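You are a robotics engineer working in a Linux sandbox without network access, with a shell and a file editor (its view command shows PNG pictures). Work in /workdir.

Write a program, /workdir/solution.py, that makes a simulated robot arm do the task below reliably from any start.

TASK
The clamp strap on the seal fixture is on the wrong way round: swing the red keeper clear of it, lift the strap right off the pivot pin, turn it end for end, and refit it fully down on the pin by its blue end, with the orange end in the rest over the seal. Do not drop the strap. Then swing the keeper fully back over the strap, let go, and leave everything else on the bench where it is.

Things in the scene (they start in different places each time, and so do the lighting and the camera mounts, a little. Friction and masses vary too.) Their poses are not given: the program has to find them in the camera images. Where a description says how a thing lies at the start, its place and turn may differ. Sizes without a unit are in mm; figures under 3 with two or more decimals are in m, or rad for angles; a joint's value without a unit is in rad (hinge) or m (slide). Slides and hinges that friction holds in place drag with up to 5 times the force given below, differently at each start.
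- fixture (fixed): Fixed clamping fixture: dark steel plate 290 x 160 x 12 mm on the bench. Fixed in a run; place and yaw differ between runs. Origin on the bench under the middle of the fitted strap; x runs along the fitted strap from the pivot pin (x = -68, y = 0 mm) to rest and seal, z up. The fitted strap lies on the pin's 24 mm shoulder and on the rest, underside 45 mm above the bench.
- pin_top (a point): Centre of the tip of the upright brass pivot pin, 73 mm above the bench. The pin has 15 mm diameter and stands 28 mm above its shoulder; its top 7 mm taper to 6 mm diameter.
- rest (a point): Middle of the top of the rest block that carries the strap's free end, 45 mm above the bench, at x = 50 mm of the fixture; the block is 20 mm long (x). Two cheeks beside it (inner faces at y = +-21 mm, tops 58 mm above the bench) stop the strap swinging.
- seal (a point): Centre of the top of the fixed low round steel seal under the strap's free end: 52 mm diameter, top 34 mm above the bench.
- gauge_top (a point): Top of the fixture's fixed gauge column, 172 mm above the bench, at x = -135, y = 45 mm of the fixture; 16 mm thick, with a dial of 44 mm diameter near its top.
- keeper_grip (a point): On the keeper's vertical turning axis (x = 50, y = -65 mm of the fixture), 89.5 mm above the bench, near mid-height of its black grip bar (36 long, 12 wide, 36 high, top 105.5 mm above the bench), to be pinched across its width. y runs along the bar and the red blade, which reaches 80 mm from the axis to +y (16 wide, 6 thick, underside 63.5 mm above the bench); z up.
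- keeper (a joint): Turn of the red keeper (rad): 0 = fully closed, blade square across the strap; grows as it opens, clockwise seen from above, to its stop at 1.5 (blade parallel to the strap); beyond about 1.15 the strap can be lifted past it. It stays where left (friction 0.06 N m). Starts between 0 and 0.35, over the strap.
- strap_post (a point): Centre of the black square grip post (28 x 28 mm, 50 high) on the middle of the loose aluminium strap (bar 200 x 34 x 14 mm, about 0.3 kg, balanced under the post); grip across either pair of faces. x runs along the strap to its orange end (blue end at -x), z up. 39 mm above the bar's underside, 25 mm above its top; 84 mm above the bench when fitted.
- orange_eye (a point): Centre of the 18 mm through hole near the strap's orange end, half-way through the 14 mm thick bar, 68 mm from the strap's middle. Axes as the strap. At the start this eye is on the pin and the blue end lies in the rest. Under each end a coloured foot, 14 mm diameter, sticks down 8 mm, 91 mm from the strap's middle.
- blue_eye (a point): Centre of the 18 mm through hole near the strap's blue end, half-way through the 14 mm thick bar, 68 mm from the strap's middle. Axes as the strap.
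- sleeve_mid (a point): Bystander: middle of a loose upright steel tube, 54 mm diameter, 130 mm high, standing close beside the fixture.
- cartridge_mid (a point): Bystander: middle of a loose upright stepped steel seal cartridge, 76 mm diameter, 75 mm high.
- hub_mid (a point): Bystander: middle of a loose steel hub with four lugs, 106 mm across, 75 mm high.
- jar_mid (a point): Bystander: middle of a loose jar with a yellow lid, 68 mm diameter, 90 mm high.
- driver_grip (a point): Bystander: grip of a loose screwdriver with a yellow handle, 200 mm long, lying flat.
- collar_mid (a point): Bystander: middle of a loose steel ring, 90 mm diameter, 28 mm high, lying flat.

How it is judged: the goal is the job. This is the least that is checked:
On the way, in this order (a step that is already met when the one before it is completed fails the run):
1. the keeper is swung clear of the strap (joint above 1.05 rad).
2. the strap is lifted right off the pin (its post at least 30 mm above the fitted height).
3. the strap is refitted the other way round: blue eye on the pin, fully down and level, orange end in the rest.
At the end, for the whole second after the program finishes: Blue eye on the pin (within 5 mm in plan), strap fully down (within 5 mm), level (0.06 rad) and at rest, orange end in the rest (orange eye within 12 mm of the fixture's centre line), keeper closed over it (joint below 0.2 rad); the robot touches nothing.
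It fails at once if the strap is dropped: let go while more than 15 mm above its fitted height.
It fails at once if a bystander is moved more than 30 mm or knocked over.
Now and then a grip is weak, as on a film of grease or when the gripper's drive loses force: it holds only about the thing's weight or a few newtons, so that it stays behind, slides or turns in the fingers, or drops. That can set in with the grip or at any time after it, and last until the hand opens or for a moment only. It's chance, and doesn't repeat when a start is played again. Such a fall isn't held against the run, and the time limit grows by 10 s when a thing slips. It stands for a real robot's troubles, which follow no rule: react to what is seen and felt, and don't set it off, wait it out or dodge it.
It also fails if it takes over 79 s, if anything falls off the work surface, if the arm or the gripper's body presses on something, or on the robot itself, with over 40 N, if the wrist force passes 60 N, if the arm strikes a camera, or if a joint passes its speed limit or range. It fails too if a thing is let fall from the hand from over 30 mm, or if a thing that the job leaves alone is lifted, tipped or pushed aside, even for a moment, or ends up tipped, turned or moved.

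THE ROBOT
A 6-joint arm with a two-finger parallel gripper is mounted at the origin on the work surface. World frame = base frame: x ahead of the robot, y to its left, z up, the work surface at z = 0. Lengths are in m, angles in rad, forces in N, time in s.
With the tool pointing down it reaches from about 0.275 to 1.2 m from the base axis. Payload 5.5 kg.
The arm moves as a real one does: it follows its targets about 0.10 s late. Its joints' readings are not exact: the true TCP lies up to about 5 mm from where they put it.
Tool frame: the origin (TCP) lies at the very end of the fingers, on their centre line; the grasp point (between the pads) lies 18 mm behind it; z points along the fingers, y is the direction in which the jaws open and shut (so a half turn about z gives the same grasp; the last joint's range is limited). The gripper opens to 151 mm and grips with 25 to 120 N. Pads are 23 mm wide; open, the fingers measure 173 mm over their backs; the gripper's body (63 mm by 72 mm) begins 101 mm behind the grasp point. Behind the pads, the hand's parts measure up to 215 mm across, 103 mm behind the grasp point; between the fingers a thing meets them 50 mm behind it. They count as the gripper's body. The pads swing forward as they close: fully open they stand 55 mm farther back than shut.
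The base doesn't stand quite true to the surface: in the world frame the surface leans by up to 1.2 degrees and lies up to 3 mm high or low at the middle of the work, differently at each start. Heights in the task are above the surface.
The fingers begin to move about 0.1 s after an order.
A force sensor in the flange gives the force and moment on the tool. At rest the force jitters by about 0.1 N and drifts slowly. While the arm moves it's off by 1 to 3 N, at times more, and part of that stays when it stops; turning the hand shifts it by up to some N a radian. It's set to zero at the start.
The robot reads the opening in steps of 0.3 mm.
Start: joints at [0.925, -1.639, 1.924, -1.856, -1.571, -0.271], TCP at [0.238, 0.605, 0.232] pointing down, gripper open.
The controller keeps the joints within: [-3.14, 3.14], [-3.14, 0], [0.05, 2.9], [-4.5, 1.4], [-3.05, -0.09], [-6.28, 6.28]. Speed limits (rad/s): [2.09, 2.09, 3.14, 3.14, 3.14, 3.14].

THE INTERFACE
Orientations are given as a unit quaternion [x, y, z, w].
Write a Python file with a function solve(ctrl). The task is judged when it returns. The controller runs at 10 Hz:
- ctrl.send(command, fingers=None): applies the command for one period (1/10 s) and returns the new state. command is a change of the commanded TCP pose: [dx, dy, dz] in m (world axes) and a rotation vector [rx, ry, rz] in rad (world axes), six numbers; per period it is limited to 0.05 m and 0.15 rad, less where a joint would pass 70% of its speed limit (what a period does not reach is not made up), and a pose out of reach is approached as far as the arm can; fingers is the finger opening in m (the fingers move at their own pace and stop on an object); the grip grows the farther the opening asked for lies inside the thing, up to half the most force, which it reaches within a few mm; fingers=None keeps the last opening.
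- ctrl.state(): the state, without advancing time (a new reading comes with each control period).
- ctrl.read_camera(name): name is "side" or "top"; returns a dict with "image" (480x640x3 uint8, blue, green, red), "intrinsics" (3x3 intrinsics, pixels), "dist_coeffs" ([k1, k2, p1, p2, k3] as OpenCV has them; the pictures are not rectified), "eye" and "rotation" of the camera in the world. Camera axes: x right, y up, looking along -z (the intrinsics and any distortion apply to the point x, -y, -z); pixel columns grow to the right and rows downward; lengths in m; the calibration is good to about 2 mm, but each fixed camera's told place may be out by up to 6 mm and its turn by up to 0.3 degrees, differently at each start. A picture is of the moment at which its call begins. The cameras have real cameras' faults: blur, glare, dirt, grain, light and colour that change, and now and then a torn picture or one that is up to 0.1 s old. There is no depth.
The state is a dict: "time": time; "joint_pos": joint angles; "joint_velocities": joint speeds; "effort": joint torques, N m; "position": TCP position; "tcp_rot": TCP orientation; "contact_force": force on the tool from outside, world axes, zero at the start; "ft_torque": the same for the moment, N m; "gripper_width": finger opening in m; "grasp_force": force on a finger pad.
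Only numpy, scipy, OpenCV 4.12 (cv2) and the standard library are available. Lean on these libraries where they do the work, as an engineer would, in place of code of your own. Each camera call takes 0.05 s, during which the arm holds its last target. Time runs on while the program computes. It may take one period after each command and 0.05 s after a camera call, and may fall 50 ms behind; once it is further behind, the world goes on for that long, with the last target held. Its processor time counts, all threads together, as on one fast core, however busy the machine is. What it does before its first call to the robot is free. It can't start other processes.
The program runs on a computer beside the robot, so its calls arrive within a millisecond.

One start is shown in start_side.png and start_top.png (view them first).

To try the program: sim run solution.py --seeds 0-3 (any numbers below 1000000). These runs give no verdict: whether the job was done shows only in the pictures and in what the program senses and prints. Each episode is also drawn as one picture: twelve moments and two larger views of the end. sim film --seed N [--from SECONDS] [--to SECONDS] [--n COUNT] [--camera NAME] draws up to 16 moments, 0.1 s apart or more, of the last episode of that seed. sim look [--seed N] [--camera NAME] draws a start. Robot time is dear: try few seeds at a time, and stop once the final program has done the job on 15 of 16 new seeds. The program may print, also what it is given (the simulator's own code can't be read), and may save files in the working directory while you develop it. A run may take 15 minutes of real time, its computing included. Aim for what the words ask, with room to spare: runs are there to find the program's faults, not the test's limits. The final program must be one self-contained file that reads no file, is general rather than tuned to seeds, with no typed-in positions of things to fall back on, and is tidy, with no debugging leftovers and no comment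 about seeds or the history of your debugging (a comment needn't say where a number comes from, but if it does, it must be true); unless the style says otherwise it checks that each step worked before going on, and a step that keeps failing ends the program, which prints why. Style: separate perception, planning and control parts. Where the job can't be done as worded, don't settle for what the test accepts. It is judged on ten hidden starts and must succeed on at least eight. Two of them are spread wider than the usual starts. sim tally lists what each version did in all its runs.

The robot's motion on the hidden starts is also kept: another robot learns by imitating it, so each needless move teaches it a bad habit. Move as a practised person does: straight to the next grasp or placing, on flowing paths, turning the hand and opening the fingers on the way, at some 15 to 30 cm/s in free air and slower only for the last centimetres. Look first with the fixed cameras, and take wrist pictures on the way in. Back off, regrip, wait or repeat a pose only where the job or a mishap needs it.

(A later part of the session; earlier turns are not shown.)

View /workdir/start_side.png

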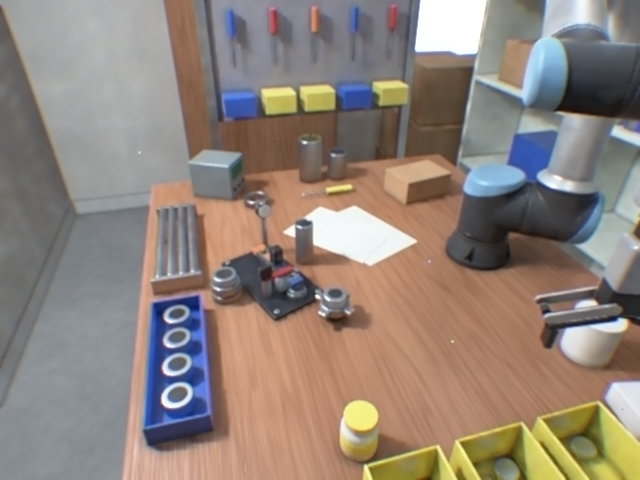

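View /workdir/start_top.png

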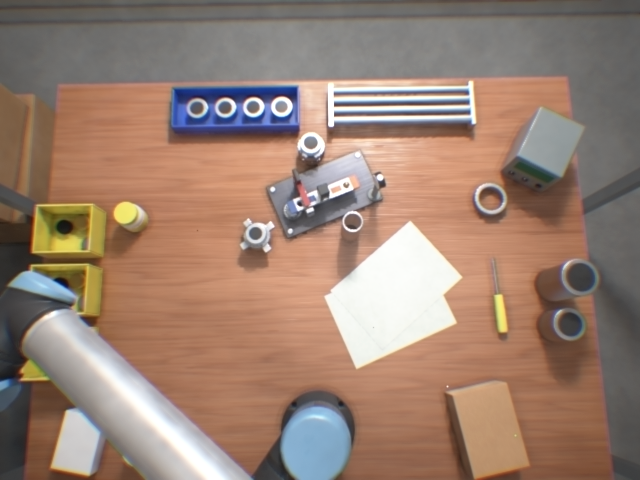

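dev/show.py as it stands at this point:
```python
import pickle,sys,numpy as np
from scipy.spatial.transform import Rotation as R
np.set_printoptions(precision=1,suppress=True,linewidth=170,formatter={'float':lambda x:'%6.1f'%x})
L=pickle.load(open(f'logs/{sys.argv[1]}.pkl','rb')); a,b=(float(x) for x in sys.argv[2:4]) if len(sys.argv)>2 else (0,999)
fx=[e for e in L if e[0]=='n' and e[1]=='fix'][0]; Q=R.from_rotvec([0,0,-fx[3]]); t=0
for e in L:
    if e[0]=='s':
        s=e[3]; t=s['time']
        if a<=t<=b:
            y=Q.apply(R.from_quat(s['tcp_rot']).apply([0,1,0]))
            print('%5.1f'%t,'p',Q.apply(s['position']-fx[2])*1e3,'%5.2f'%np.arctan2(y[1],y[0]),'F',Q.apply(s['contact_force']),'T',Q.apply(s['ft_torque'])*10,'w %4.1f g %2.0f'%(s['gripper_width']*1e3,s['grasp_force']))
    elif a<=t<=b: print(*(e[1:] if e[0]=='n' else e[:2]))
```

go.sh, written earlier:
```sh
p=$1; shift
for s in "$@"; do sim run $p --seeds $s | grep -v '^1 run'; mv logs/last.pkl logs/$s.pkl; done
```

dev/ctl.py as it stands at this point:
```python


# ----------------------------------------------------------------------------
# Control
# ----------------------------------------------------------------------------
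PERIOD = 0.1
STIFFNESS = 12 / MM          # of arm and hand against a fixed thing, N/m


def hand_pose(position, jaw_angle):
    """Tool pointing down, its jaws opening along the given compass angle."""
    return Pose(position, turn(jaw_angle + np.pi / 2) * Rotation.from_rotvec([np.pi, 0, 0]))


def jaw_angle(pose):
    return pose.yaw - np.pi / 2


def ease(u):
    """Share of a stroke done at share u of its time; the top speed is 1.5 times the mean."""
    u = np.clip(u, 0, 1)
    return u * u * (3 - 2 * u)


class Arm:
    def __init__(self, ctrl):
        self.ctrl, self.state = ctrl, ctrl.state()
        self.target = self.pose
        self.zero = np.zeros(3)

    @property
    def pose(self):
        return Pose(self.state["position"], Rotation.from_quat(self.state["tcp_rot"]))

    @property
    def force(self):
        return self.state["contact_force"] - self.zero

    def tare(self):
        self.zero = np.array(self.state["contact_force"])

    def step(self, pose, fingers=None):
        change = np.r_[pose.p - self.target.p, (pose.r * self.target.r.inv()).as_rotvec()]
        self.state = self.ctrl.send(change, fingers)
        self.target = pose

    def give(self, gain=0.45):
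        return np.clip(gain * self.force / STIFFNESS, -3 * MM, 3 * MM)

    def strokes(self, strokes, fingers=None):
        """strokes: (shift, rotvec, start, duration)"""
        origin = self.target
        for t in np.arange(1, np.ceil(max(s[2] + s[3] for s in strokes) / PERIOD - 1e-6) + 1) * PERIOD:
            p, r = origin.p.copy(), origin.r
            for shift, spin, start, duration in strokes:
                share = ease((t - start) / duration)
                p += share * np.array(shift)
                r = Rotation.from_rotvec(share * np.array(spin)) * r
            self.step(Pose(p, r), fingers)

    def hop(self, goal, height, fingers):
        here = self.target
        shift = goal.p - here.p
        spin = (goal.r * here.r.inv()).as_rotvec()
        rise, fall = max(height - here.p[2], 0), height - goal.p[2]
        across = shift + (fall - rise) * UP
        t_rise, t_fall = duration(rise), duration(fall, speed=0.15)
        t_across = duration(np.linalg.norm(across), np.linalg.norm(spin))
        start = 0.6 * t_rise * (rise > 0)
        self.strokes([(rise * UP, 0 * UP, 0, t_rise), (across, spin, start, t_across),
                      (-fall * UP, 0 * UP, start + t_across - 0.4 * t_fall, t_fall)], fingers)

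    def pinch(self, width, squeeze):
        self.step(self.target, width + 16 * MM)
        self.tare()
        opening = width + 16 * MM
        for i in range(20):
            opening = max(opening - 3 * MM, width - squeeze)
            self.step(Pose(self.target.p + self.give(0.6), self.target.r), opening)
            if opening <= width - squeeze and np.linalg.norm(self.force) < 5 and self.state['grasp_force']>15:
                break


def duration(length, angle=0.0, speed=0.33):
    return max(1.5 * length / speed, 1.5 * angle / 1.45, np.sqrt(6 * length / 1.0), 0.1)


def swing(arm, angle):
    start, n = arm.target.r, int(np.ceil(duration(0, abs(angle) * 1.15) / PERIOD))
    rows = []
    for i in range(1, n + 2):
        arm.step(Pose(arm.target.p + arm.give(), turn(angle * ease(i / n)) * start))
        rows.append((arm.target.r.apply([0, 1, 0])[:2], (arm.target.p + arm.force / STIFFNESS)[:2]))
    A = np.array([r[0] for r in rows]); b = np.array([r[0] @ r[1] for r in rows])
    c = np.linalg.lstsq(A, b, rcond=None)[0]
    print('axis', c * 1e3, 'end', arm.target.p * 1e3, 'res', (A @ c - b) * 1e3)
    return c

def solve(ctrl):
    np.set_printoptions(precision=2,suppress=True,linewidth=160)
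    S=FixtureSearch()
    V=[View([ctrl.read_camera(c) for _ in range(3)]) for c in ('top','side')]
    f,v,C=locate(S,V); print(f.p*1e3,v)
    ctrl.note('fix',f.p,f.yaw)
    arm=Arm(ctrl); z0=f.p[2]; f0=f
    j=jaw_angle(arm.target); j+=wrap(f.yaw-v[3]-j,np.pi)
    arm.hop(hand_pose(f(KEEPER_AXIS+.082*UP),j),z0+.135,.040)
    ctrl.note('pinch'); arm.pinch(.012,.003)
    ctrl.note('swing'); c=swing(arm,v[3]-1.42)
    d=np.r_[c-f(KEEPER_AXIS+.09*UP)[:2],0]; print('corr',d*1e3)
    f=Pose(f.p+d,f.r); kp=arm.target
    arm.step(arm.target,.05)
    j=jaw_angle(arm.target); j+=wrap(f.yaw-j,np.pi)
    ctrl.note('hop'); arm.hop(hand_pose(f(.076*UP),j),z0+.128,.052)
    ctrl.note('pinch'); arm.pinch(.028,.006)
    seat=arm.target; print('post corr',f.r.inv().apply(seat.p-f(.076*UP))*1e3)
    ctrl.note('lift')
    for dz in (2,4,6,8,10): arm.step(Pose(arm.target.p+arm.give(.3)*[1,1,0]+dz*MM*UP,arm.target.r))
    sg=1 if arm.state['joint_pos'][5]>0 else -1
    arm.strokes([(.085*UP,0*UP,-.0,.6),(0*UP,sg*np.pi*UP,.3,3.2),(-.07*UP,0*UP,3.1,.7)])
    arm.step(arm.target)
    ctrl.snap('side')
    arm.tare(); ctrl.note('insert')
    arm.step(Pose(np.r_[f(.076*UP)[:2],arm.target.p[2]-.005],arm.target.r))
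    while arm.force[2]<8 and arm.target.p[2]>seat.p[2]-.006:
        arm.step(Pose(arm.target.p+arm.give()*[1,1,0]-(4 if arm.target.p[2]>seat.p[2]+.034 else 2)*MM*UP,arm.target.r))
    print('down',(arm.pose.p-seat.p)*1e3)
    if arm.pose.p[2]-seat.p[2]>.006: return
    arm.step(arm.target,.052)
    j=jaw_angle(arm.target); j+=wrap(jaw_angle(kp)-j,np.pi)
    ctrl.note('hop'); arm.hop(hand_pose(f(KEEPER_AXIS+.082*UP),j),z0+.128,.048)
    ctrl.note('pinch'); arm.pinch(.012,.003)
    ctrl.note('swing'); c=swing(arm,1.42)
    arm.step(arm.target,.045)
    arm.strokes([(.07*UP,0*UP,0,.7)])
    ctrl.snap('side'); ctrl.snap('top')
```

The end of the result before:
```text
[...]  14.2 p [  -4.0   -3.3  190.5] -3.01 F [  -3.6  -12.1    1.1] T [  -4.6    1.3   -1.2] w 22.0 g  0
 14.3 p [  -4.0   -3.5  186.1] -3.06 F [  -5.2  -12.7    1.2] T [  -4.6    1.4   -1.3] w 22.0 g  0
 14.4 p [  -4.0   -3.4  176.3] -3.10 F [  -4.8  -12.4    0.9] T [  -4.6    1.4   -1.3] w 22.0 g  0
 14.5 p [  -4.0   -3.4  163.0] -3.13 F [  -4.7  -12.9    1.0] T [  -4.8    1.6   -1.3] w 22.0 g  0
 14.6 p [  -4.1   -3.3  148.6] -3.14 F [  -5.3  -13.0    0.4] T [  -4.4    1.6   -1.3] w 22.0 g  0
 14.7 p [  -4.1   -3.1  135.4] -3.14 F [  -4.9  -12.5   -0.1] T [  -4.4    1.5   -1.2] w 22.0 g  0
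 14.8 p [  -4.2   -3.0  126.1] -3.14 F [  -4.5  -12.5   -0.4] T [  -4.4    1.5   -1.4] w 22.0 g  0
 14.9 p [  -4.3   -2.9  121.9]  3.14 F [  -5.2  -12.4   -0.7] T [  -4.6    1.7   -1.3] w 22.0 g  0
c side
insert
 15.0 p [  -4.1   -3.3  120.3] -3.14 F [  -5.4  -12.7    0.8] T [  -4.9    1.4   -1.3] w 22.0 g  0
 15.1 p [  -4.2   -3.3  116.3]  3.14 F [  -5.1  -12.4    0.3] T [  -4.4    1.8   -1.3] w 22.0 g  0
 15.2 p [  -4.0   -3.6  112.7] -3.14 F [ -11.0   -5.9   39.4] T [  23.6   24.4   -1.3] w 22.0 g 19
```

```bash
cd /workdir; sim film --seed 0 --from 10.4 --to 11.9 --n 16 --camera side
```

```text
picture: /workdir/pics/part_0_0.png
```

View /workdir/pics/part_0_0.png

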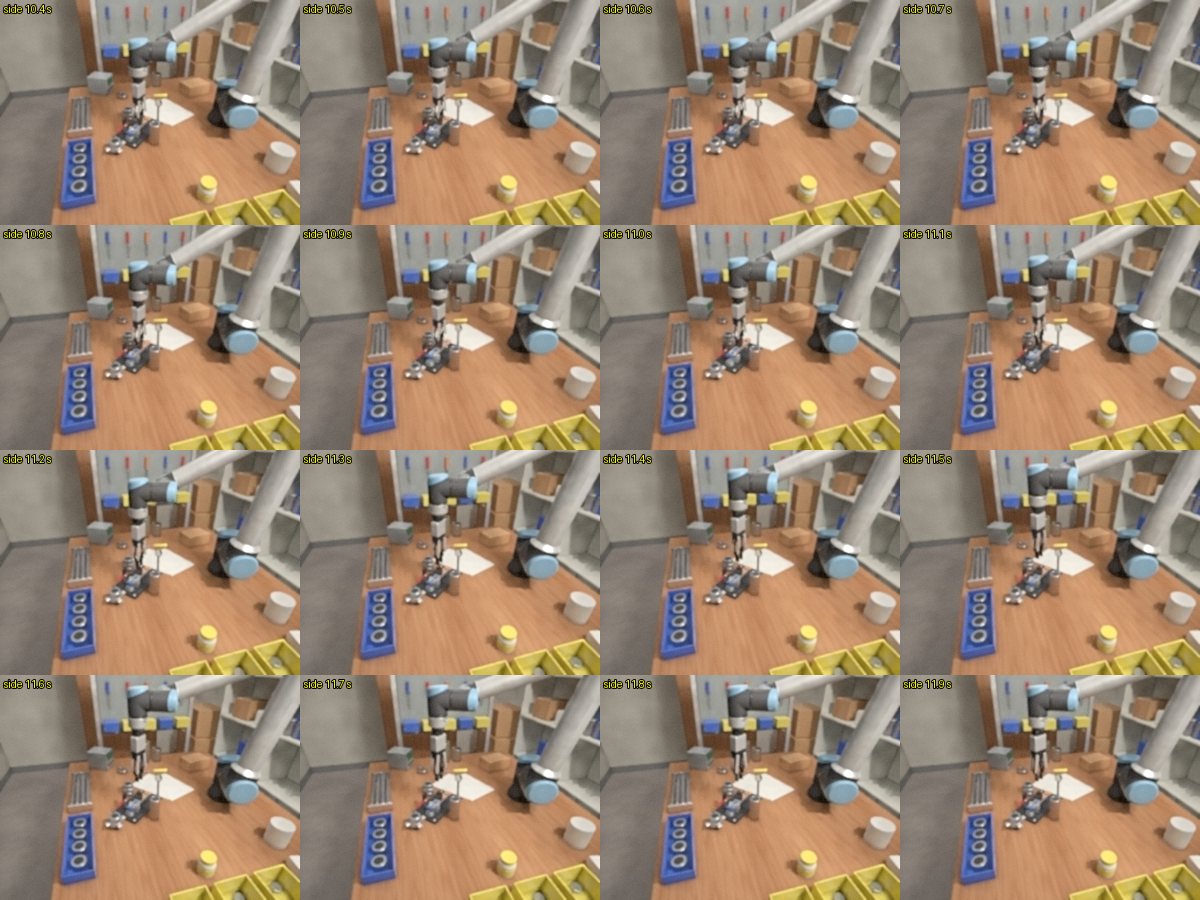

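```bash
cd /workdir; python3 - <<'E'
s=open('dev/ctl.py').read()
s=s.replace("    ctrl.snap('side')\n    arm.tare()","    ctrl.snap('side');ctrl.snap('side')\n    if arm.state['grasp_force']<50:\n        print('LOST'); return\n    arm.tare()")
s=s.replace("self.give(0.6)","self.give(0.4)").replace("(4 if arm.target.p[2]>seat.p[2]+.034 else 2)","(4 if arm.target.p[2]>seat.p[2]+.034 else 2 if arm.target.p[2]>seat.p[2]+.003 else .7)")
open('dev/ctl.py','w').write(s)
E
cat dev/percep.py dev/ctl.py dev/wrap.py > dev/e2.py; bash dev/go.sh dev/e2.py 0 3 8 14; python3 dev/show.py 3 9.5 99
```

```text
seed 0: ran (24.07 s, 0.37 s of it while the program computed)
  peaks (forces smoothed over 0.04 s; joint_speed as a share of its limit): {'wrist_N': 45.75, 'joint_speed': 0.47}
  printed:
    [550.34  -0.39   0.16] [0.75 0.01 0.   0.19]
    axis [630.27 -19.17] end [632.55 -16.08  82.45] res [-0.03  0.04 -0.05 -0.16 -0.09  0.04  0.08  0.11  0.1   0.04  0.11  0.18  0.11 -0.03 -0.2  -0.32]
    corr [-1.19 -4.28  0.  ]
    post corr [ 0.05 -0.    0.2 ]
    down [0.33 0.52 1.36]
    axis [630.99 -17.95] end [631.85 -18.87  82.91] res [-0.09  0.02  0.16  0.18  0.06 -0.04 -0.14 -0.09 -0.04 -0.06 -0.08 -0.04 -0.04 -0.06  0.04  0.06  0.13  0.13]
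seed 0 drawn, picture: /workdir/pics/film_19_0.png
seed 3: ran (24.42 s, 0.42 s of it while the program computed)
  peaks (forces smoothed over 0.04 s; joint_speed as a share of its limit): {'wrist_N': 27.32, 'joint_speed': 0.5}
  printed:
    [ 553.58 -156.09   -0.5 ] [ 1.71  0.01 -0.02  0.26]
    axis [609.17 -95.7 ] end [609.36 -96.27  83.84] res [-0.05 -0.03 -0.04  0.01  0.01  0.02  0.07  0.08  0.02  0.02 -0.02 -0.02  0.03 -0.04 -0.09]
    corr [-0.05  2.53  0.  ]
    post corr [-0.01  0.01  0.16]
    down [1.08 0.31 1.2 ]
    axis [609.3  -95.84] end [609.06 -95.88  83.26] res [ 0.01 -0.05  0.06  0.1  -0.01 -0.   -0.04 -0.02 -0.05 -0.03  0.01 -0.01 -0.02  0.02  0.01 -0.    0.04  0.02]
seed 3 drawn, picture: /workdir/pics/film_20_3.png
seed 8: ran (14.66 s, 0.36 s of it while the program computed)
  peaks (forces smoothed over 0.04 s; joint_speed as a share of its limit): {'wrist_N': 21.97, 'joint_speed': 0.5}
  printed:
    [417.31 261.73   1.92] [2.06 0.   0.01 0.05]
    axis [455.4  339.79] end [452.31 343.64  84.33] res [ 0.21  0.13  0.03 -0.02 -0.09 -0.15 -0.08 -0.05 -0.   -0.01 -0.03 -0.07 -0.01  0.01 -0.09 -0.01  0.12  0.22]
    corr [3.11 3.67 0.  ]
    post corr [-0.01  0.01  0.13]
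    LOST
seed 8 drawn, picture: /workdir/pics/film_21_8.png
seed 14: ran (24.16 s, 0.36 s of it while the program computed)
  peaks (forces smoothed over 0.04 s; joint_speed as a share of its limit): {'wrist_N': 27.55, 'joint_speed': 0.51}
  printed:
    [ 507.99 -121.13   -0.39] [ 2.19 -0.01 -0.    0.2 ]
    axis [530.31 -45.83] end [532.56 -48.02  81.68] res [-0.01 -0.06 -0.09 -0.11 -0.02  0.11  0.06  0.12  0.08  0.09  0.09 -0.   -0.02 -0.08 -0.1  -0.13]
    corr [-1.35 -4.16  0.  ]
    post corr [0.06 0.02 0.12]
    down [-0.13 -0.41  2.03]
    axis [530.4  -46.44] end [529.99 -46.69  81.1 ] res [-0.03 -0.04  0.06  0.04 -0.04 -0.    0.01 -0.01 -0.01  0.01  0.01  0.04  0.02 -0.02 -0.06 -0.04  0.03  0.02]
seed 14 drawn, picture: /workdir/pics/film_22_14.png
  9.5 p [   2.1    1.2   92.7]  3.14 F [  -2.1    0.1   -0.2] T [  -0.2    0.4   -0.1] w 51.9 g  0
  9.6 p [   2.3    1.4   82.2]  3.14 F [  -1.5   -0.1   -1.0] T [   0.1    0.3   -0.1] w 51.9 g  0
  9.7 p [   2.4    1.6   76.9]  3.14 F [  -1.9   -0.1   -1.0] T [  -0.2    0.4   -0.1] w 51.9 g  0
pinch
  9.8 p [   2.3    1.4   76.0]  3.14 F [  -1.8   -0.1   -0.4] T [  -0.3    0.5   -0.1] w 51.9 g  0
  9.9 p [   2.2    1.3   75.9]  3.14 F [  -1.8   -0.2   -0.2] T [  -0.3    0.5   -0.2] w 44.0 g  0
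 10.0 p [   2.2    1.3   76.0]  3.14 F [  -2.0   -0.1   -0.1] T [  -0.3    0.4   -0.1] w 41.0 g  0
 10.1 p [   2.2    1.3   76.0] -3.14 F [  -1.8   -0.3   -0.1] T [  -0.2    0.5   -0.1] w 38.1 g  0
 10.2 p [   2.2    1.3   76.0] -3.14 F [  -1.6   -0.4    0.2] T [  -0.2    0.4   -0.2] w 34.9 g  0
 10.3 p [   2.2    1.3   76.0] -3.14 F [  -1.5    0.2   -0.2] T [  -0.1    0.6   -0.2] w 31.9 g  0
 10.4 p [   2.1    1.3   76.0]  3.14 F [  -2.5    0.1   -0.3] T [   0.1    2.4   -0.1] w 29.0 g  0
 10.5 p [   2.0    1.0   76.3]  3.14 F [  -1.8    0.1    2.7] T [  -0.6    1.0    0.0] w 27.0 g 34
 10.6 p [   1.9    0.9   76.5] -3.14 F [  -1.8   -0.5    3.6] T [  -2.0    0.9   -0.1] w 26.4 g 60
lift
 10.7 p [   2.1    1.3   76.6]  3.14 F [  -1.9   -0.3   -5.2] T [  -0.3    0.7   -0.2] w 26.1 g 60
 10.8 p [   2.5    1.7   78.3]  3.14 F [  -1.5    0.3   -4.9] T [  -0.4    0.3   -0.1] w 26.1 g 60
 10.9 p [   2.5    1.7   82.3]  3.14 F [  -1.5    0.2   -5.0] T [  -0.6    0.3   -0.2] w 26.1 g 60
 11.0 p [   2.5    1.7   88.3]  3.14 F [  -1.9   -0.1   -5.3] T [  -0.5    0.5   -0.2] w 26.1 g 60
 11.1 p [   2.5    1.7   96.4]  3.14 F [  -1.2   -0.5   -5.7] T [  -0.5    0.4   -0.2] w 26.1 g 60
 11.2 p [   2.4    1.5  105.4] -3.14 F [  -1.7    0.1   -3.9] T [  -0.8    0.8   -0.1] w 26.1 g 60
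 11.3 p [   2.6    1.7  114.0]  3.14 F [  -1.6    0.2   -7.4] T [  -0.2    0.1   -0.3] w 26.1 g 60
 11.4 p [   2.6    1.8  129.1]  3.14 F [  -1.6   -0.2   -6.4] T [  -0.5    0.4   -0.1] w 26.1 g 60
 11.5 p [   2.4    1.5  148.8]  3.14 F [  -1.6   -0.1   -4.9] T [  -0.8    0.6   -0.2] w 26.1 g 60
 11.6 p [   2.2    1.3  168.4]  3.13 F [  -1.4   -0.4   -4.4] T [  -0.9    0.6   -0.1] w 26.1 g 60
 11.7 p [   2.1    1.1  183.2]  3.10 F [  -1.7   -0.3   -2.7] T [  -0.9    0.9   -0.1] w 26.1 g 60
 11.8 p [   2.1    1.2  189.8]  3.06 F [  -2.0   -0.2   -3.8] T [  -0.8    0.7   -0.1] w 26.1 g 60
 11.9 p [   2.3    1.4  190.8]  3.00 F [  -1.6   -0.5   -4.7] T [  -0.6    0.3   -0.1] w 26.1 g 60
 12.0 p [   2.4    1.5  190.8]  2.93 F [  -2.3    0.2   -5.1] T [  -0.4    0.5   -0.1] w 26.1 g 60
 12.1 p [   2.4    1.5  190.7]  2.85 F [  -1.9   -0.1   -4.9] T [  -0.6    0.6   -0.1] w 26.1 g 60
 12.2 p [   2.4    1.6  190.7]  2.75 F [  -2.4    0.7   -4.5] T [  -0.6    0.5   -0.1] w 26.1 g 60
 12.3 p [   2.4    1.6  190.7]  2.64 F [  -2.6   -0.2   -4.8] T [  -0.6    0.6   -0.0] w 26.1 g 60
 12.4 p [   2.4    1.5  190.7]  2.53 F [  -3.0    0.3   -5.1] T [  -0.6    0.5   -0.1] w 26.1 g 60
 12.5 p [   2.4    1.6  190.7]  2.41 F [  -2.6    0.7   -4.5] T [  -0.6    0.5   -0.1] w 26.1 g 60
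 12.6 p [   2.4    1.6  190.7]  2.28 F [  -3.5    1.0   -5.0] T [  -0.5    0.6   -0.1] w 26.1 g 60
 12.7 p [   2.4    1.6  190.7]  2.14 F [  -2.3    0.5   -4.7] T [  -0.6    0.5   -0.2] w 26.1 g 60
 12.8 p [   2.4    1.6  190.7]  2.00 F [  -2.8    1.1   -5.1] T [  -0.5    0.5   -0.1] w 26.1 g 60
 12.9 p [   2.4    1.6  190.7]  1.86 F [  -3.0    0.9   -5.6] T [  -0.4    0.5   -0.0] w 26.1 g 60
 13.0 p [   2.4    1.6  190.7]  1.71 F [  -2.6    1.0   -4.5] T [  -0.5    0.4   -0.2] w 26.1 g 60
 13.1 p [   2.4    1.6  190.7]  1.57 F [  -3.3    2.5   -4.3] T [  -0.5    0.5   -0.0] w 26.1 g 60
 13.2 p [   2.4    1.6  190.7]  1.42 F [  -2.7    2.6   -4.6] T [  -0.5    0.6   -0.1] w 26.1 g 60
 13.3 p [   2.4    1.6  190.7]  1.27 F [  -2.1    2.5   -4.4] T [  -0.4    0.4   -0.1] w 26.1 g 60
 13.4 p [   2.4    1.6  190.7]  1.13 F [  -2.5    3.1   -4.0] T [  -0.5    0.6    0.0] w 26.1 g 60
 13.5 p [   2.4    1.6  190.7]  0.99 F [  -2.4    2.3   -5.6] T [  -0.5    0.5   -0.0] w 26.1 g 60
 13.6 p [   2.4    1.5  190.7]  0.86 F [  -2.5    2.5   -5.0] T [  -0.5    0.4   -0.0] w 26.1 g 60
 13.7 p [   2.4    1.6  190.7]  0.73 F [  -1.7    3.3   -5.3] T [  -0.4    0.4    0.1] w 26.1 g 60
 13.8 p [   2.4    1.6  190.7]  0.60 F [  -2.5    2.5   -4.6] T [  -0.4    0.4    0.0] w 26.1 g 60
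 13.9 p [   2.4    1.6  190.7]  0.49 F [  -1.1    2.5   -5.0] T [  -0.4    0.4   -0.0] w 26.1 g 60
 14.0 p [   2.4    1.6  190.7]  0.38 F [  -0.9    3.7   -4.7] T [  -0.3    0.3   -0.0] w 26.1 g 60
 14.1 p [   2.4    1.6  190.7]  0.29 F [  -0.6    3.3   -4.9] T [  -0.6    0.4    0.1] w 26.1 g 60
 14.2 p [   2.4    1.6  190.7]  0.21 F [  -1.4    2.6   -4.7] T [  -0.5    0.4    0.1] w 26.1 g 60
 14.3 p [   2.3    1.4  190.0]  0.14 F [  -0.8    2.7   -4.0] T [  -0.7    0.6    0.1] w 26.1 g 60
 14.4 p [   2.2    1.3  185.6]  0.08 F [  -0.9    2.2   -2.9] T [  -0.8    0.8    0.2] w 26.1 g 60
 14.5 p [   2.2    1.3  175.8]  0.04 F [  -0.0    2.6   -3.8] T [  -0.3    0.2    0.0] w 26.1 g 60
 14.6 p [   2.3    1.4  162.5]  0.01 F [  -0.9    2.7   -4.2] T [  -0.5    0.5   -0.1] w 26.1 g 60
 14.7 p [   2.4    1.5  148.1]  0.00 F [  -0.4    3.3   -4.2] T [  -0.2    0.2    0.1] w 26.1 g 60
 14.8 p [   2.5    1.6  134.9]  0.00 F [  -0.5    2.8   -4.8] T [  -0.3    0.2   -0.0] w 26.1 g 60
 14.9 p [   2.6    1.8  125.5]  0.00 F [  -0.7    3.3   -5.8] T [  -0.1    0.1    0.1] w 26.1 g 60
 15.0 p [   2.6    1.8  121.3] -0.00 F [  -0.7    3.4   -5.7] T [  -0.3    0.2    0.1] w 26.1 g 60
c side
c side
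insert
 15.2 p [   2.3    1.4  119.8]  0.00 F [  -0.8    3.1   -3.1] T [  -0.6    0.7    0.1] w 26.1 g 60
 15.3 p [   2.4    1.5  115.8]  0.00 F [  -0.5    3.0   -4.2] T [  -0.4    0.2    0.2] w 26.1 g 60
 15.4 p [   2.4    1.5  111.7]  0.00 F [  -0.6    2.5   -4.4] T [  -0.4    0.5    0.0] w 26.1 g 60
 15.5 p [   2.5    1.6  108.0]  0.00 F [  -0.5    2.4   -4.9] T [  -0.4    0.2    0.1] w 26.1 g 60
 15.6 p [   2.5    1.5  105.7]  0.00 F [  -0.4    2.2   -3.9] T [  -0.4    0.3    0.0] w 26.1 g 60
 15.7 p [   2.5    1.5  103.7]  0.00 F [  -0.8    2.2   -4.5] T [  -0.4    0.3    0.2] w 26.1 g 60
 15.8 p [   2.5    1.4  101.7]  0.00 F [  -1.2    2.2   -4.1] T [  -0.4    0.4    0.2] w 26.1 g 60
 15.9 p [   2.5    1.4   99.7]  0.00 F [  -0.8    2.5   -4.1] T [  -0.4    0.3    0.1] w 26.1 g 60
 16.0 p [   2.4    1.2   97.8]  0.00 F [  -0.8    1.6   -2.9] T [  -7.2    0.6    1.3] w 26.1 g 60
 16.1 p [   2.3    1.0   96.0]  0.00 F [  -0.7    0.2   -3.8] T [ -11.6   -0.4    1.9] w 26.1 g 60
 16.2 p [   2.3    0.9   94.0]  0.00 F [  -0.5    0.3   -3.3] T [ -11.3    0.4    1.8] w 26.1 g 60
 16.3 p [   2.3    0.8   92.0]  0.00 F [  -0.4    0.7   -3.6] T [ -10.5    0.4    1.6] w 26.1 g 60
 16.4 p [   2.3    0.7   89.9]  0.00 F [  -0.8    1.2   -3.9] T [  -9.4    0.6    1.5] w 26.1 g 60
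 16.5 p [   2.4    0.6   87.9]  0.00 F [  -0.6    1.0   -4.0] T [  -8.9    0.7    1.5] w 26.1 g 60
 16.6 p [   2.4    0.5   85.9]  0.00 F [  -0.5    1.1   -3.8] T [  -8.4    0.7    1.2] w 26.1 g 60
 16.7 p [   2.4    0.5   83.9]  0.00 F [  -0.8    1.1   -3.8] T [  -7.7    0.6    1.2] w 26.1 g 60
 16.8 p [   2.4    0.4   81.9]  0.00 F [  -0.7    1.3   -4.4] T [  -7.5    0.5    1.2] w 26.1 g 60
 16.9 p [   2.4    0.3   79.9]  0.00 F [   0.2    1.4   -3.9] T [  -7.0    0.6    1.0] w 26.1 g 60
 17.0 p [   2.4    0.3   78.1]  0.00 F [  -0.6    0.7   -4.2] T [  -7.2    0.6    1.2] w 26.1 g 60
 17.1 p [   2.3    0.2   77.3]  0.00 F [  -0.9    4.3    3.7] T [   6.2   -3.4    1.5] w 26.1 g 62
 17.2 p [   2.1   -0.1   77.2]  0.00 F [   0.9    5.8    9.5] T [  12.3  -10.9    1.6] w 26.1 g 62
hop
 17.3 p [   2.4    0.2   77.6] -0.00 F [  -0.7    2.5   -0.9] T [   0.3    0.1    0.0] w 40.4 g  0
 17.4 p [   2.5    0.3   82.5] -0.00 F [  -0.7    3.5   -1.8] T [   0.3    0.2    0.0] w 48.1 g  0
 17.5 p [   2.4    0.2   92.8] -0.00 F [  -0.5    3.0   -2.1] T [   0.1    0.3    0.1] w 48.1 g  0
 17.6 p [   2.3   -0.0  105.7] -0.00 F [  -1.0    3.3   -0.9] T [   0.2    0.5    0.2] w 48.1 g  0
 17.7 p [   2.7   -0.9  117.8] -0.02 F [  -1.0    2.1    0.5] T [   0.3    0.7    0.1] w 48.1 g  0
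 17.8 p [   4.1   -2.9  125.6] -0.06 F [   0.3    3.1   -0.2] T [   0.3    0.8    0.1] w 48.1 g  0
 17.9 p [   6.7   -6.1  127.8] -0.13 F [  -0.3    2.5   -0.1] T [   0.4    0.6    0.1] w 48.1 g  0
 18.0 p [  10.3  -10.3  128.0] -0.23 F [  -1.2    3.2   -0.2] T [   0.4    0.6    0.2] w 48.1 g  0
 18.1 p [  14.4  -15.5  128.0] -0.35 F [  -0.9    3.2   -0.4] T [   0.3    0.4    0.3] w 48.1 g  0
 18.2 p [  19.0  -21.4  128.0] -0.48 F [  -0.2    1.9   -0.0] T [   0.2    0.3    0.3] w 48.1 g  0
 18.3 p [  24.0  -27.7  128.0] -0.62 F [   0.4    1.7    0.5] T [   0.1    0.4    0.2] w 48.1 g  0
 18.4 p [  29.0  -34.1  128.0] -0.76 F [   0.4    2.6   -0.4] T [  -0.0    0.2    0.1] w 48.1 g  0
 18.5 p [  34.0  -40.4  128.0] -0.90 F [   0.7    0.9   -0.0] T [  -0.1    0.1    0.2] w 48.1 g  0
 18.6 p [  38.7  -46.5  128.0] -1.04 F [   0.7    1.4   -0.2] T [  -0.2    0.1    0.2] w 48.1 g  0
 18.7 p [  43.0  -51.9  128.0] -1.16 F [   0.7    0.9   -1.1] T [  -0.3    0.2    0.1] w 48.1 g  0
 18.8 p [  46.6  -56.5  128.0] -1.26 F [   0.3    1.3   -0.4] T [  -0.2   -0.0    0.2] w 48.1 g  0
 18.9 p [  49.4  -60.3  127.1] -1.34 F [   0.3    0.7    0.6] T [  -0.5    0.1    0.1] w 48.1 g  0
 19.0 p [  51.1  -62.7  122.0] -1.39 F [  -0.1    0.4    1.2] T [  -0.6   -0.1   -0.0] w 48.1 g  0
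 19.1 p [  51.9  -63.6  111.9] -1.41 F [   0.5    1.0    0.2] T [  -0.4    0.0    0.1] w 48.1 g  0
 19.2 p [  52.1  -63.6   99.8] -1.42 F [   0.0    1.8   -0.5] T [   0.1    0.1    0.2] w 48.1 g  0
 19.3 p [  52.3  -63.4   89.6] -1.42 F [   0.3    0.9   -1.1] T [   0.0    0.1    0.1] w 48.1 g  0
 19.4 p [  52.3  -63.3   84.4] -1.42 F [   0.2    1.4   -0.8] T [   0.1    0.1    0.1] w 48.1 g  0
pinch
 19.5 p [  52.2  -63.4   83.5] -1.42 F [   0.1    0.7   -0.6] T [  -0.3    0.3    0.1] w 48.1 g  0
 19.6 p [  52.2  -63.5   83.5] -1.42 F [   0.1    0.8   -0.6] T [  -0.2    0.3    0.1] w 33.7 g  0
 19.7 p [  52.2  -63.6   83.5] -1.42 F [   0.4    0.8   -0.4] T [  -0.3    0.3    0.2] w 24.9 g  0
 19.8 p [  52.2  -63.6   83.5] -1.42 F [   0.3    0.7   -0.3] T [  -0.1    0.2   -0.0] w 22.0 g  0
 19.9 p [  52.2  -63.6   83.6] -1.42 F [   0.3    0.8   -0.0] T [  -0.1    0.2    0.1] w 19.0 g  0
 20.0 p [  52.2  -63.6   83.6] -1.42 F [   0.4    0.7   -0.2] T [  -0.1    0.2    0.0] w 16.1 g  0
 20.1 p [  52.2  -63.6   83.6] -1.42 F [   0.3    0.5   -0.7] T [  -1.5    0.0    0.1] w 12.9 g  0
 20.2 p [  52.2  -63.7   83.8] -1.42 F [   1.9    3.9    5.4] T [   7.4   -6.5    0.3] w 10.8 g 26
 20.3 p [  52.2  -63.7   84.0] -1.42 F [   1.5    4.4    6.1] T [   8.9   -6.4    0.5] w 10.0 g 37
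 20.4 p [  52.2  -63.6   84.0] -1.42 F [  -0.0    1.7    0.3] T [  -3.3    0.7    0.4] w 10.0 g 36
swing
 20.5 p [  52.2  -63.5   84.1] -1.42 F [  -1.2   -1.0   -3.5] T [ -13.1    6.4   -1.4] w 10.0 g 36
 20.6 p [  52.2  -63.5   84.1] -1.40 F [  -1.5   -1.0   -3.6] T [ -12.9    6.0   -1.5] w 10.0 g 36
 20.7 p [  52.1  -63.6   84.0] -1.36 F [   0.0    1.5    0.3] T [  -6.1    2.1   -1.6] w 10.0 g 36
 20.8 p [  52.1  -63.6   84.0] -1.30 F [   0.6    2.2    0.8] T [  -2.3    0.6   -1.7] w 10.0 g 37
 20.9 p [  52.1  -63.6   84.0] -1.21 F [  -0.4    0.1    0.1] T [  -5.4    3.3   -1.6] w 10.0 g 37
 21.0 p [  52.1  -63.6   84.0] -1.12 F [  -0.2    0.9   -1.9] T [  -9.2    6.2   -1.7] w 10.0 g 36
 21.1 p [  52.0  -63.6   84.0] -1.01 F [  -0.3    0.5   -1.7] T [  -9.5    6.6   -1.6] w 10.0 g 37
 21.2 p [  52.0  -63.6   84.0] -0.89 F [  -0.2    1.3   -0.5] T [  -8.3    5.8   -1.7] w 10.0 g 37
 21.3 p [  52.0  -63.6   84.0] -0.77 F [  -0.0    1.2   -1.0] T [  -7.7    5.1   -1.8] w 10.0 g 37
 21.4 p [  52.0  -63.6   84.0] -0.64 F [  -0.4    1.4   -0.6] T [  -8.4    5.3   -1.7] w 10.0 g 38
 21.5 p [  52.0  -63.6   84.0] -0.52 F [  -1.0    1.3   -1.1] T [  -8.7    5.3   -1.7] w 10.0 g 38
 21.6 p [  52.0  -63.6   84.0] -0.40 F [  -0.6    1.3   -0.5] T [  -9.1    4.9   -1.7] w 10.0 g 38
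 21.7 p [  52.0  -63.6   84.0] -0.30 F [  -0.5    0.7    0.2] T [  -9.7    4.2   -1.6] w 10.0 g 38
 21.8 p [  51.9  -63.6   84.0] -0.20 F [  -1.0    1.1   -0.9] T [ -11.1    4.3   -1.6] w 10.0 g 38
 21.9 p [  51.9  -63.6   84.0] -0.12 F [  -0.5    0.8   -1.4] T [ -12.0    3.9   -1.7] w 10.0 g 38
 22.0 p [  51.9  -63.6   84.0] -0.06 F [  -0.2    0.8   -1.6] T [ -12.2    2.8   -1.6] w 10.0 g 38
 22.1 p [  51.9  -63.6   84.0] -0.02 F [  -0.7    1.0   -0.9] T [ -11.3    1.6   -1.6] w 10.0 g 38
 22.2 p [  51.9  -63.6   84.0] -0.00 F [  -0.1    1.4    0.1] T [ -10.3    0.6   -1.5] w 10.0 g 38
 22.3 p [  51.9  -63.6   84.0] -0.00 F [   0.4    1.1    0.5] T [ -10.1   -0.1   -1.6] w 10.0 g 38
 22.4 p [  52.1  -63.1   84.4] -0.00 F [  -0.5    3.1   -0.8] T [   0.3    0.3    0.0] w 24.3 g  0
 22.5 p [  52.1  -63.0   88.9] -0.00 F [  -1.1    2.4   -0.9] T [   0.2    0.3    0.0] w 40.4 g  0
 22.6 p [  52.1  -63.1   98.6] -0.00 F [  -0.4    2.6   -1.6] T [   0.1    0.3    0.2] w 45.1 g  0
 22.7 p [  52.0  -63.2  111.9] -0.00 F [  -0.7    2.2   -0.8] T [  -0.1    0.4    0.1] w 45.1 g  0
 22.8 p [  51.9  -63.3  126.4]  0.00 F [  -0.9    3.1   -0.3] T [  -0.0    0.3    0.0] w 45.1 g  0
 22.9 p [  51.8  -63.5  139.6]  0.00 F [  -0.7    2.2    0.8] T [  -0.1    0.4    0.0] w 45.1 g  0
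 23.0 p [  51.8  -63.6  149.1]  0.00 F [  -0.7    2.3    0.2] T [  -0.1    0.4    0.1] w 45.1 g  0
c side
c top
```

```bash
cd /workdir; python3 dev/show.py 8 9.3 12; python3 dev/show.py 0 14.8 17.4; python3 dev/show.py 14 15 17.2;  python3 -c "
import pickle,cv2,numpy as np
T=[]
for s,x,y in ((0,265,255),(3,270,245),(8,365,305),(14,300,255)):
  c=[e[2]['image'] for e in pickle.load(open(f'logs/{s}.pkl','rb')) if e[0]=='c' and e[1]=='side']
  T.append(np.vstack([cv2.resize(i[y-70:y+70,x-60:x+60],None,fx=4,fy=4,interpolation=2) for i in (c[3],c[-1])]))
cv2.imwrite('pics/z.png',np.hstack(T))"
```

View /workdir/pics/z.png

```text
  9.4 p [   1.2   -5.0   96.7]  3.14 F [   5.5   -0.3   -1.0] T [  -0.1   -1.8   -0.6] w 27.2 g 12
  9.5 p [   1.2   -5.2  105.6] -3.14 F [   5.5    0.5   -1.1] T [  -0.1   -1.5   -0.5] w 27.0 g 14
  9.6 p [   1.2   -4.9  114.4]  3.14 F [   5.0    0.7   -2.0] T [   0.1    0.2   -0.6] w 22.0 g  0
  9.7 p [   1.2   -5.0  129.5]  3.14 F [   4.4    0.7   -0.9] T [  -0.1    0.2   -0.7] w 22.0 g  0
  9.8 p [   1.1   -5.2  149.2]  3.14 F [   4.6   -0.3    0.1] T [  -0.2    0.2   -0.7] w 22.0 g  0
  9.9 p [   1.1   -5.5  168.8]  3.13 F [   4.5   -0.0    0.6] T [  -0.3    0.1   -0.6] w 22.0 g  0
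 10.0 p [   1.0   -5.6  183.5]  3.10 F [   4.8   -0.6    1.5] T [  -0.3    0.1   -0.7] w 22.0 g  0
 10.1 p [   1.0   -5.6  190.2]  3.06 F [   5.4    0.2    0.6] T [  -0.1    0.2   -0.7] w 22.0 g  0
 10.2 p [   1.1   -5.3  191.2]  3.00 F [   5.4    0.2   -0.6] T [  -0.1    0.1   -0.7] w 22.0 g  0
 10.3 p [   1.1   -5.2  191.2]  2.93 F [   5.4   -0.7    0.1] T [  -0.1    0.2   -0.7] w 22.0 g  0
 10.4 p [   1.1   -5.2  191.1]  2.85 F [   6.4   -0.4   -0.5] T [  -0.1    0.1   -0.6] w 22.0 g  0
 10.5 p [   1.1   -5.2  191.1]  2.75 F [   7.0   -0.6   -0.3] T [  -0.1    0.1   -0.8] w 22.0 g  0
 10.6 p [   1.1   -5.2  191.1]  2.64 F [   7.4   -0.9   -0.4] T [  -0.1    0.1   -0.7] w 22.0 g  0
 10.7 p [   1.1   -5.2  191.1]  2.53 F [   8.0   -1.7    0.3] T [  -0.1    0.1   -0.6] w 22.0 g  0
 10.8 p [   1.1   -5.2  191.1]  2.41 F [   8.2   -2.1   -0.5] T [  -0.1    0.1   -0.7] w 22.0 g  0
 10.9 p [   1.1   -5.2  191.1]  2.28 F [   8.6   -2.4   -0.7] T [  -0.2    0.2   -0.6] w 22.0 g  0
 11.0 p [   1.1   -5.2  191.1]  2.14 F [   9.3   -3.5    0.1] T [  -0.2    0.1   -0.5] w 22.0 g  0
 11.1 p [   1.1   -5.2  191.1]  2.00 F [   9.1   -4.5   -1.3] T [  -0.1    0.2   -0.5] w 22.0 g  0
 11.2 p [   1.1   -5.2  191.1]  1.86 F [   9.8   -5.7   -0.8] T [  -0.1    0.2   -0.4] w 22.0 g  0
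 11.3 p [   1.1   -5.2  191.1]  1.71 F [   9.4   -6.8   -0.1] T [  -0.1    0.1   -0.2] w 22.0 g  0
 11.4 p [   1.1   -5.2  191.1]  1.57 F [   8.0   -6.9   -1.3] T [  -0.1    0.2   -0.1] w 22.0 g  0
 11.5 p [   1.1   -5.2  191.1]  1.42 F [   8.6   -8.3   -0.7] T [  -0.1    0.2   -0.0] w 22.0 g  0
 11.6 p [   1.1   -5.2  191.1]  1.27 F [   8.0   -9.8   -0.5] T [  -0.0    0.1    0.1] w 22.0 g  0
 11.7 p [   1.1   -5.2  191.1]  1.13 F [   7.6   -9.8   -0.7] T [  -0.1   -0.0    0.4] w 22.0 g  0
 11.8 p [   1.1   -5.2  191.1]  0.99 F [   7.8  -10.3   -0.0] T [  -0.1    0.1    0.6] w 22.0 g  0
 11.9 p [   1.1   -5.2  191.1]  0.86 F [   6.4  -10.8   -0.5] T [  -0.1    0.1    0.7] w 22.0 g  0
 12.0 p [   1.1   -5.2  191.1]  0.73 F [   6.1  -11.9   -0.4] T [  -0.1    0.0    0.8] w 22.0 g  0
 14.9 p [  -4.4   -2.5  121.4]  3.14 F [  -5.1  -12.4   -4.7] T [  -4.5    1.5   -1.3] w 26.4 g 60
c side
c side
insert
 15.1 p [  -4.2   -2.9  119.9] -3.14 F [  -5.0  -12.6   -2.5] T [  -4.8    1.2   -1.1] w 26.4 g 60
 15.2 p [  -4.3   -2.9  115.9]  3.14 F [  -5.5  -12.0   -3.5] T [  -4.3    1.6   -1.3] w 26.4 g 60
 15.3 p [  -4.4   -2.8  111.7]  3.14 F [  -5.0  -12.8   -3.6] T [  -4.5    1.5   -1.3] w 26.4 g 60
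 15.4 p [  -4.4   -2.7  108.1]  3.14 F [  -5.1  -12.5   -4.4] T [  -4.6    1.5   -1.3] w 26.4 g 60
 15.5 p [  -4.4   -2.7  105.8]  3.14 F [  -5.1  -12.6   -3.8] T [  -4.5    1.5   -1.3] w 26.4 g 60
 15.6 p [  -4.4   -2.8  103.8] -3.14 F [  -5.0  -12.9   -3.7] T [  -4.7    1.4   -1.3] w 26.4 g 60
 15.7 p [  -4.4   -2.8  101.8] -3.14 F [  -4.6  -13.0   -4.0] T [  -4.6    1.3   -1.3] w 26.4 g 60
 15.8 p [  -4.4   -2.8   99.8] -3.14 F [  -4.7  -12.9   -3.4] T [  -4.5    1.3   -1.2] w 26.4 g 60
 15.9 p [  -4.4   -2.8   97.8] -3.14 F [  -4.8  -12.1   -3.6] T [  -4.4    1.4   -1.2] w 26.4 g 60
 16.0 p [  -4.3   -2.8   95.8] -3.14 F [  -3.7  -11.1    0.1] T [   0.6    0.0   -1.9] w 26.4 g 61
 16.1 p [  -4.1   -2.7   93.8] -3.14 F [  -2.7  -11.5   -3.3] T [   1.4   -7.4   -2.2] w 26.4 g 60
 16.2 p [  -4.1   -2.7   91.8] -3.14 F [  -2.7  -11.3   -3.0] T [   1.1   -7.6   -2.1] w 26.4 g 60
 16.3 p [  -4.0   -2.7   89.8] -3.14 F [  -3.4  -11.8   -2.7] T [   0.1   -6.3   -2.0] w 26.4 g 60
 16.4 p [  -3.9   -2.6   87.8] -3.14 F [  -3.9  -11.7   -2.8] T [  -0.6   -4.9   -1.9] w 26.4 g 60
 16.5 p [  -3.9   -2.6   85.8] -3.14 F [  -3.9  -11.8   -3.2] T [  -1.2   -4.1   -1.8] w 26.4 g 60
 16.6 p [  -3.9   -2.6   83.8] -3.14 F [  -3.2  -11.9   -3.3] T [  -1.7   -3.5   -1.7] w 26.4 g 60
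 16.7 p [  -3.8   -2.6   81.8] -3.14 F [  -3.8  -11.8   -3.3] T [  -2.0   -2.6   -1.6] w 26.4 g 60
 16.8 p [  -3.8   -2.6   79.8] -3.14 F [  -4.5  -12.0   -3.7] T [  -2.5   -1.8   -1.6] w 26.4 g 60
 16.9 p [  -3.8   -2.5   78.1] -3.14 F [  -4.1  -12.3   -3.6] T [  -2.9   -1.1   -1.6] w 26.4 g 60
 17.0 p [  -3.6   -2.9   77.5] -3.14 F [  -7.0  -11.7    5.7] T [   1.8    3.0   -0.9] w 26.4 g 62
 17.1 p [  -3.4   -3.2   77.4] -3.14 F [  -7.0  -11.0    9.5] T [   5.5    2.3   -1.2] w 26.4 g 62
hop
 17.2 p [  -3.7   -2.8   77.7]  3.14 F [  -5.2  -12.6   -0.3] T [  -4.4    1.9   -1.4] w 40.7 g  0
 17.3 p [  -3.8   -2.6   82.5]  3.14 F [  -5.1  -12.8   -1.5] T [  -4.5    1.9   -1.2] w 48.1 g  0
 17.4 p [  -3.7   -2.7   92.8]  3.14 F [  -5.2  -12.9   -1.2] T [  -4.7    1.7   -1.3] w 48.1 g  0
 15.1 p [  -1.4    3.3  119.8]  0.00 F [  -0.4   -0.9   -2.4] T [  -0.3    1.0    0.1] w 26.4 g 60
 15.2 p [  -1.4    3.4  115.8] -0.00 F [   0.1   -0.9   -3.4] T [  -0.1    0.7    0.3] w 26.4 g 60
 15.3 p [  -1.4    3.4  111.7] -0.00 F [   0.4   -1.2   -3.3] T [  -0.1    0.6    0.3] w 26.4 g 60
 15.4 p [  -1.3    3.4  108.0] -0.00 F [   0.4   -1.4   -4.3] T [  -0.1    0.6    0.3] w 26.4 g 60
 15.5 p [  -1.3    3.4  105.7] -0.00 F [   0.6   -1.4   -3.4] T [  -0.1    0.6    0.3] w 26.4 g 60
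 15.6 p [  -1.4    3.4  103.7] -0.00 F [  -0.1   -1.2   -3.5] T [  -0.0    0.7    0.3] w 26.4 g 60
 15.7 p [  -1.4    3.4  101.7]  0.00 F [   0.4   -0.9   -3.3] T [  -0.0    0.8    0.2] w 26.4 g 60
 15.8 p [  -1.4    3.4   99.7] -0.00 F [   0.7   -1.3   -3.7] T [   0.1    1.2    0.1] w 26.4 g 60
 15.9 p [  -1.6    3.4   97.8] -0.00 F [  -0.5   -0.5   -3.4] T [   3.1    5.8   -0.2] w 26.4 g 60
 16.0 p [  -1.6    3.5   95.8] -0.00 F [  -0.7   -0.3   -3.5] T [   3.2    6.5   -0.1] w 26.4 g 60
 16.1 p [  -1.7    3.5   93.9] -0.00 F [  -0.4   -0.3   -3.5] T [   3.1    6.4   -0.1] w 26.4 g 60
 16.2 p [  -1.7    3.5   91.9] -0.00 F [  -0.6   -0.5   -3.4] T [   2.7    6.0   -0.1] w 26.4 g 60
 16.3 p [  -1.7    3.5   89.8] -0.00 F [  -0.8   -0.0   -3.2] T [   2.6    5.5   -0.1] w 26.4 g 60
 16.4 p [  -1.7    3.6   87.8] -0.00 F [  -0.8   -0.7   -4.0] T [   2.4    5.0   -0.1] w 26.4 g 60
 16.5 p [  -1.7    3.6   85.8] -0.00 F [  -1.0   -0.6   -3.7] T [   2.1    4.5   -0.1] w 26.4 g 60
 16.6 p [  -1.8    3.6   83.8] -0.00 F [  -0.5   -0.8   -3.6] T [   1.7    4.1    0.0] w 26.4 g 60
 16.7 p [  -1.8    3.6   81.8] -0.00 F [  -0.2   -1.2   -3.7] T [   1.5    3.6    0.0] w 26.4 g 60
 16.8 p [  -1.8    3.7   79.8] -0.00 F [  -0.5   -0.6   -3.1] T [   1.5    3.6    0.0] w 26.4 g 60
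 16.9 p [  -1.9    3.6   78.1] -0.00 F [   2.1   -0.6    3.6] T [   1.9   -1.3   -0.1] w 26.4 g 62
 17.0 p [  -2.4    3.4   77.9] -0.00 F [   1.9   -0.8    6.8] T [   2.1   -1.4   -0.1] w 26.4 g 62
hop
 17.1 p [  -1.9    3.6   78.3] -0.00 F [   0.6   -1.2   -0.5] T [   0.1    0.1    0.2] w 40.7 g  0
 17.2 p [  -1.8    3.7   83.2] -0.00 F [   0.7   -1.3   -1.2] T [   0.1    0.0    0.2] w 48.1 g  0
```

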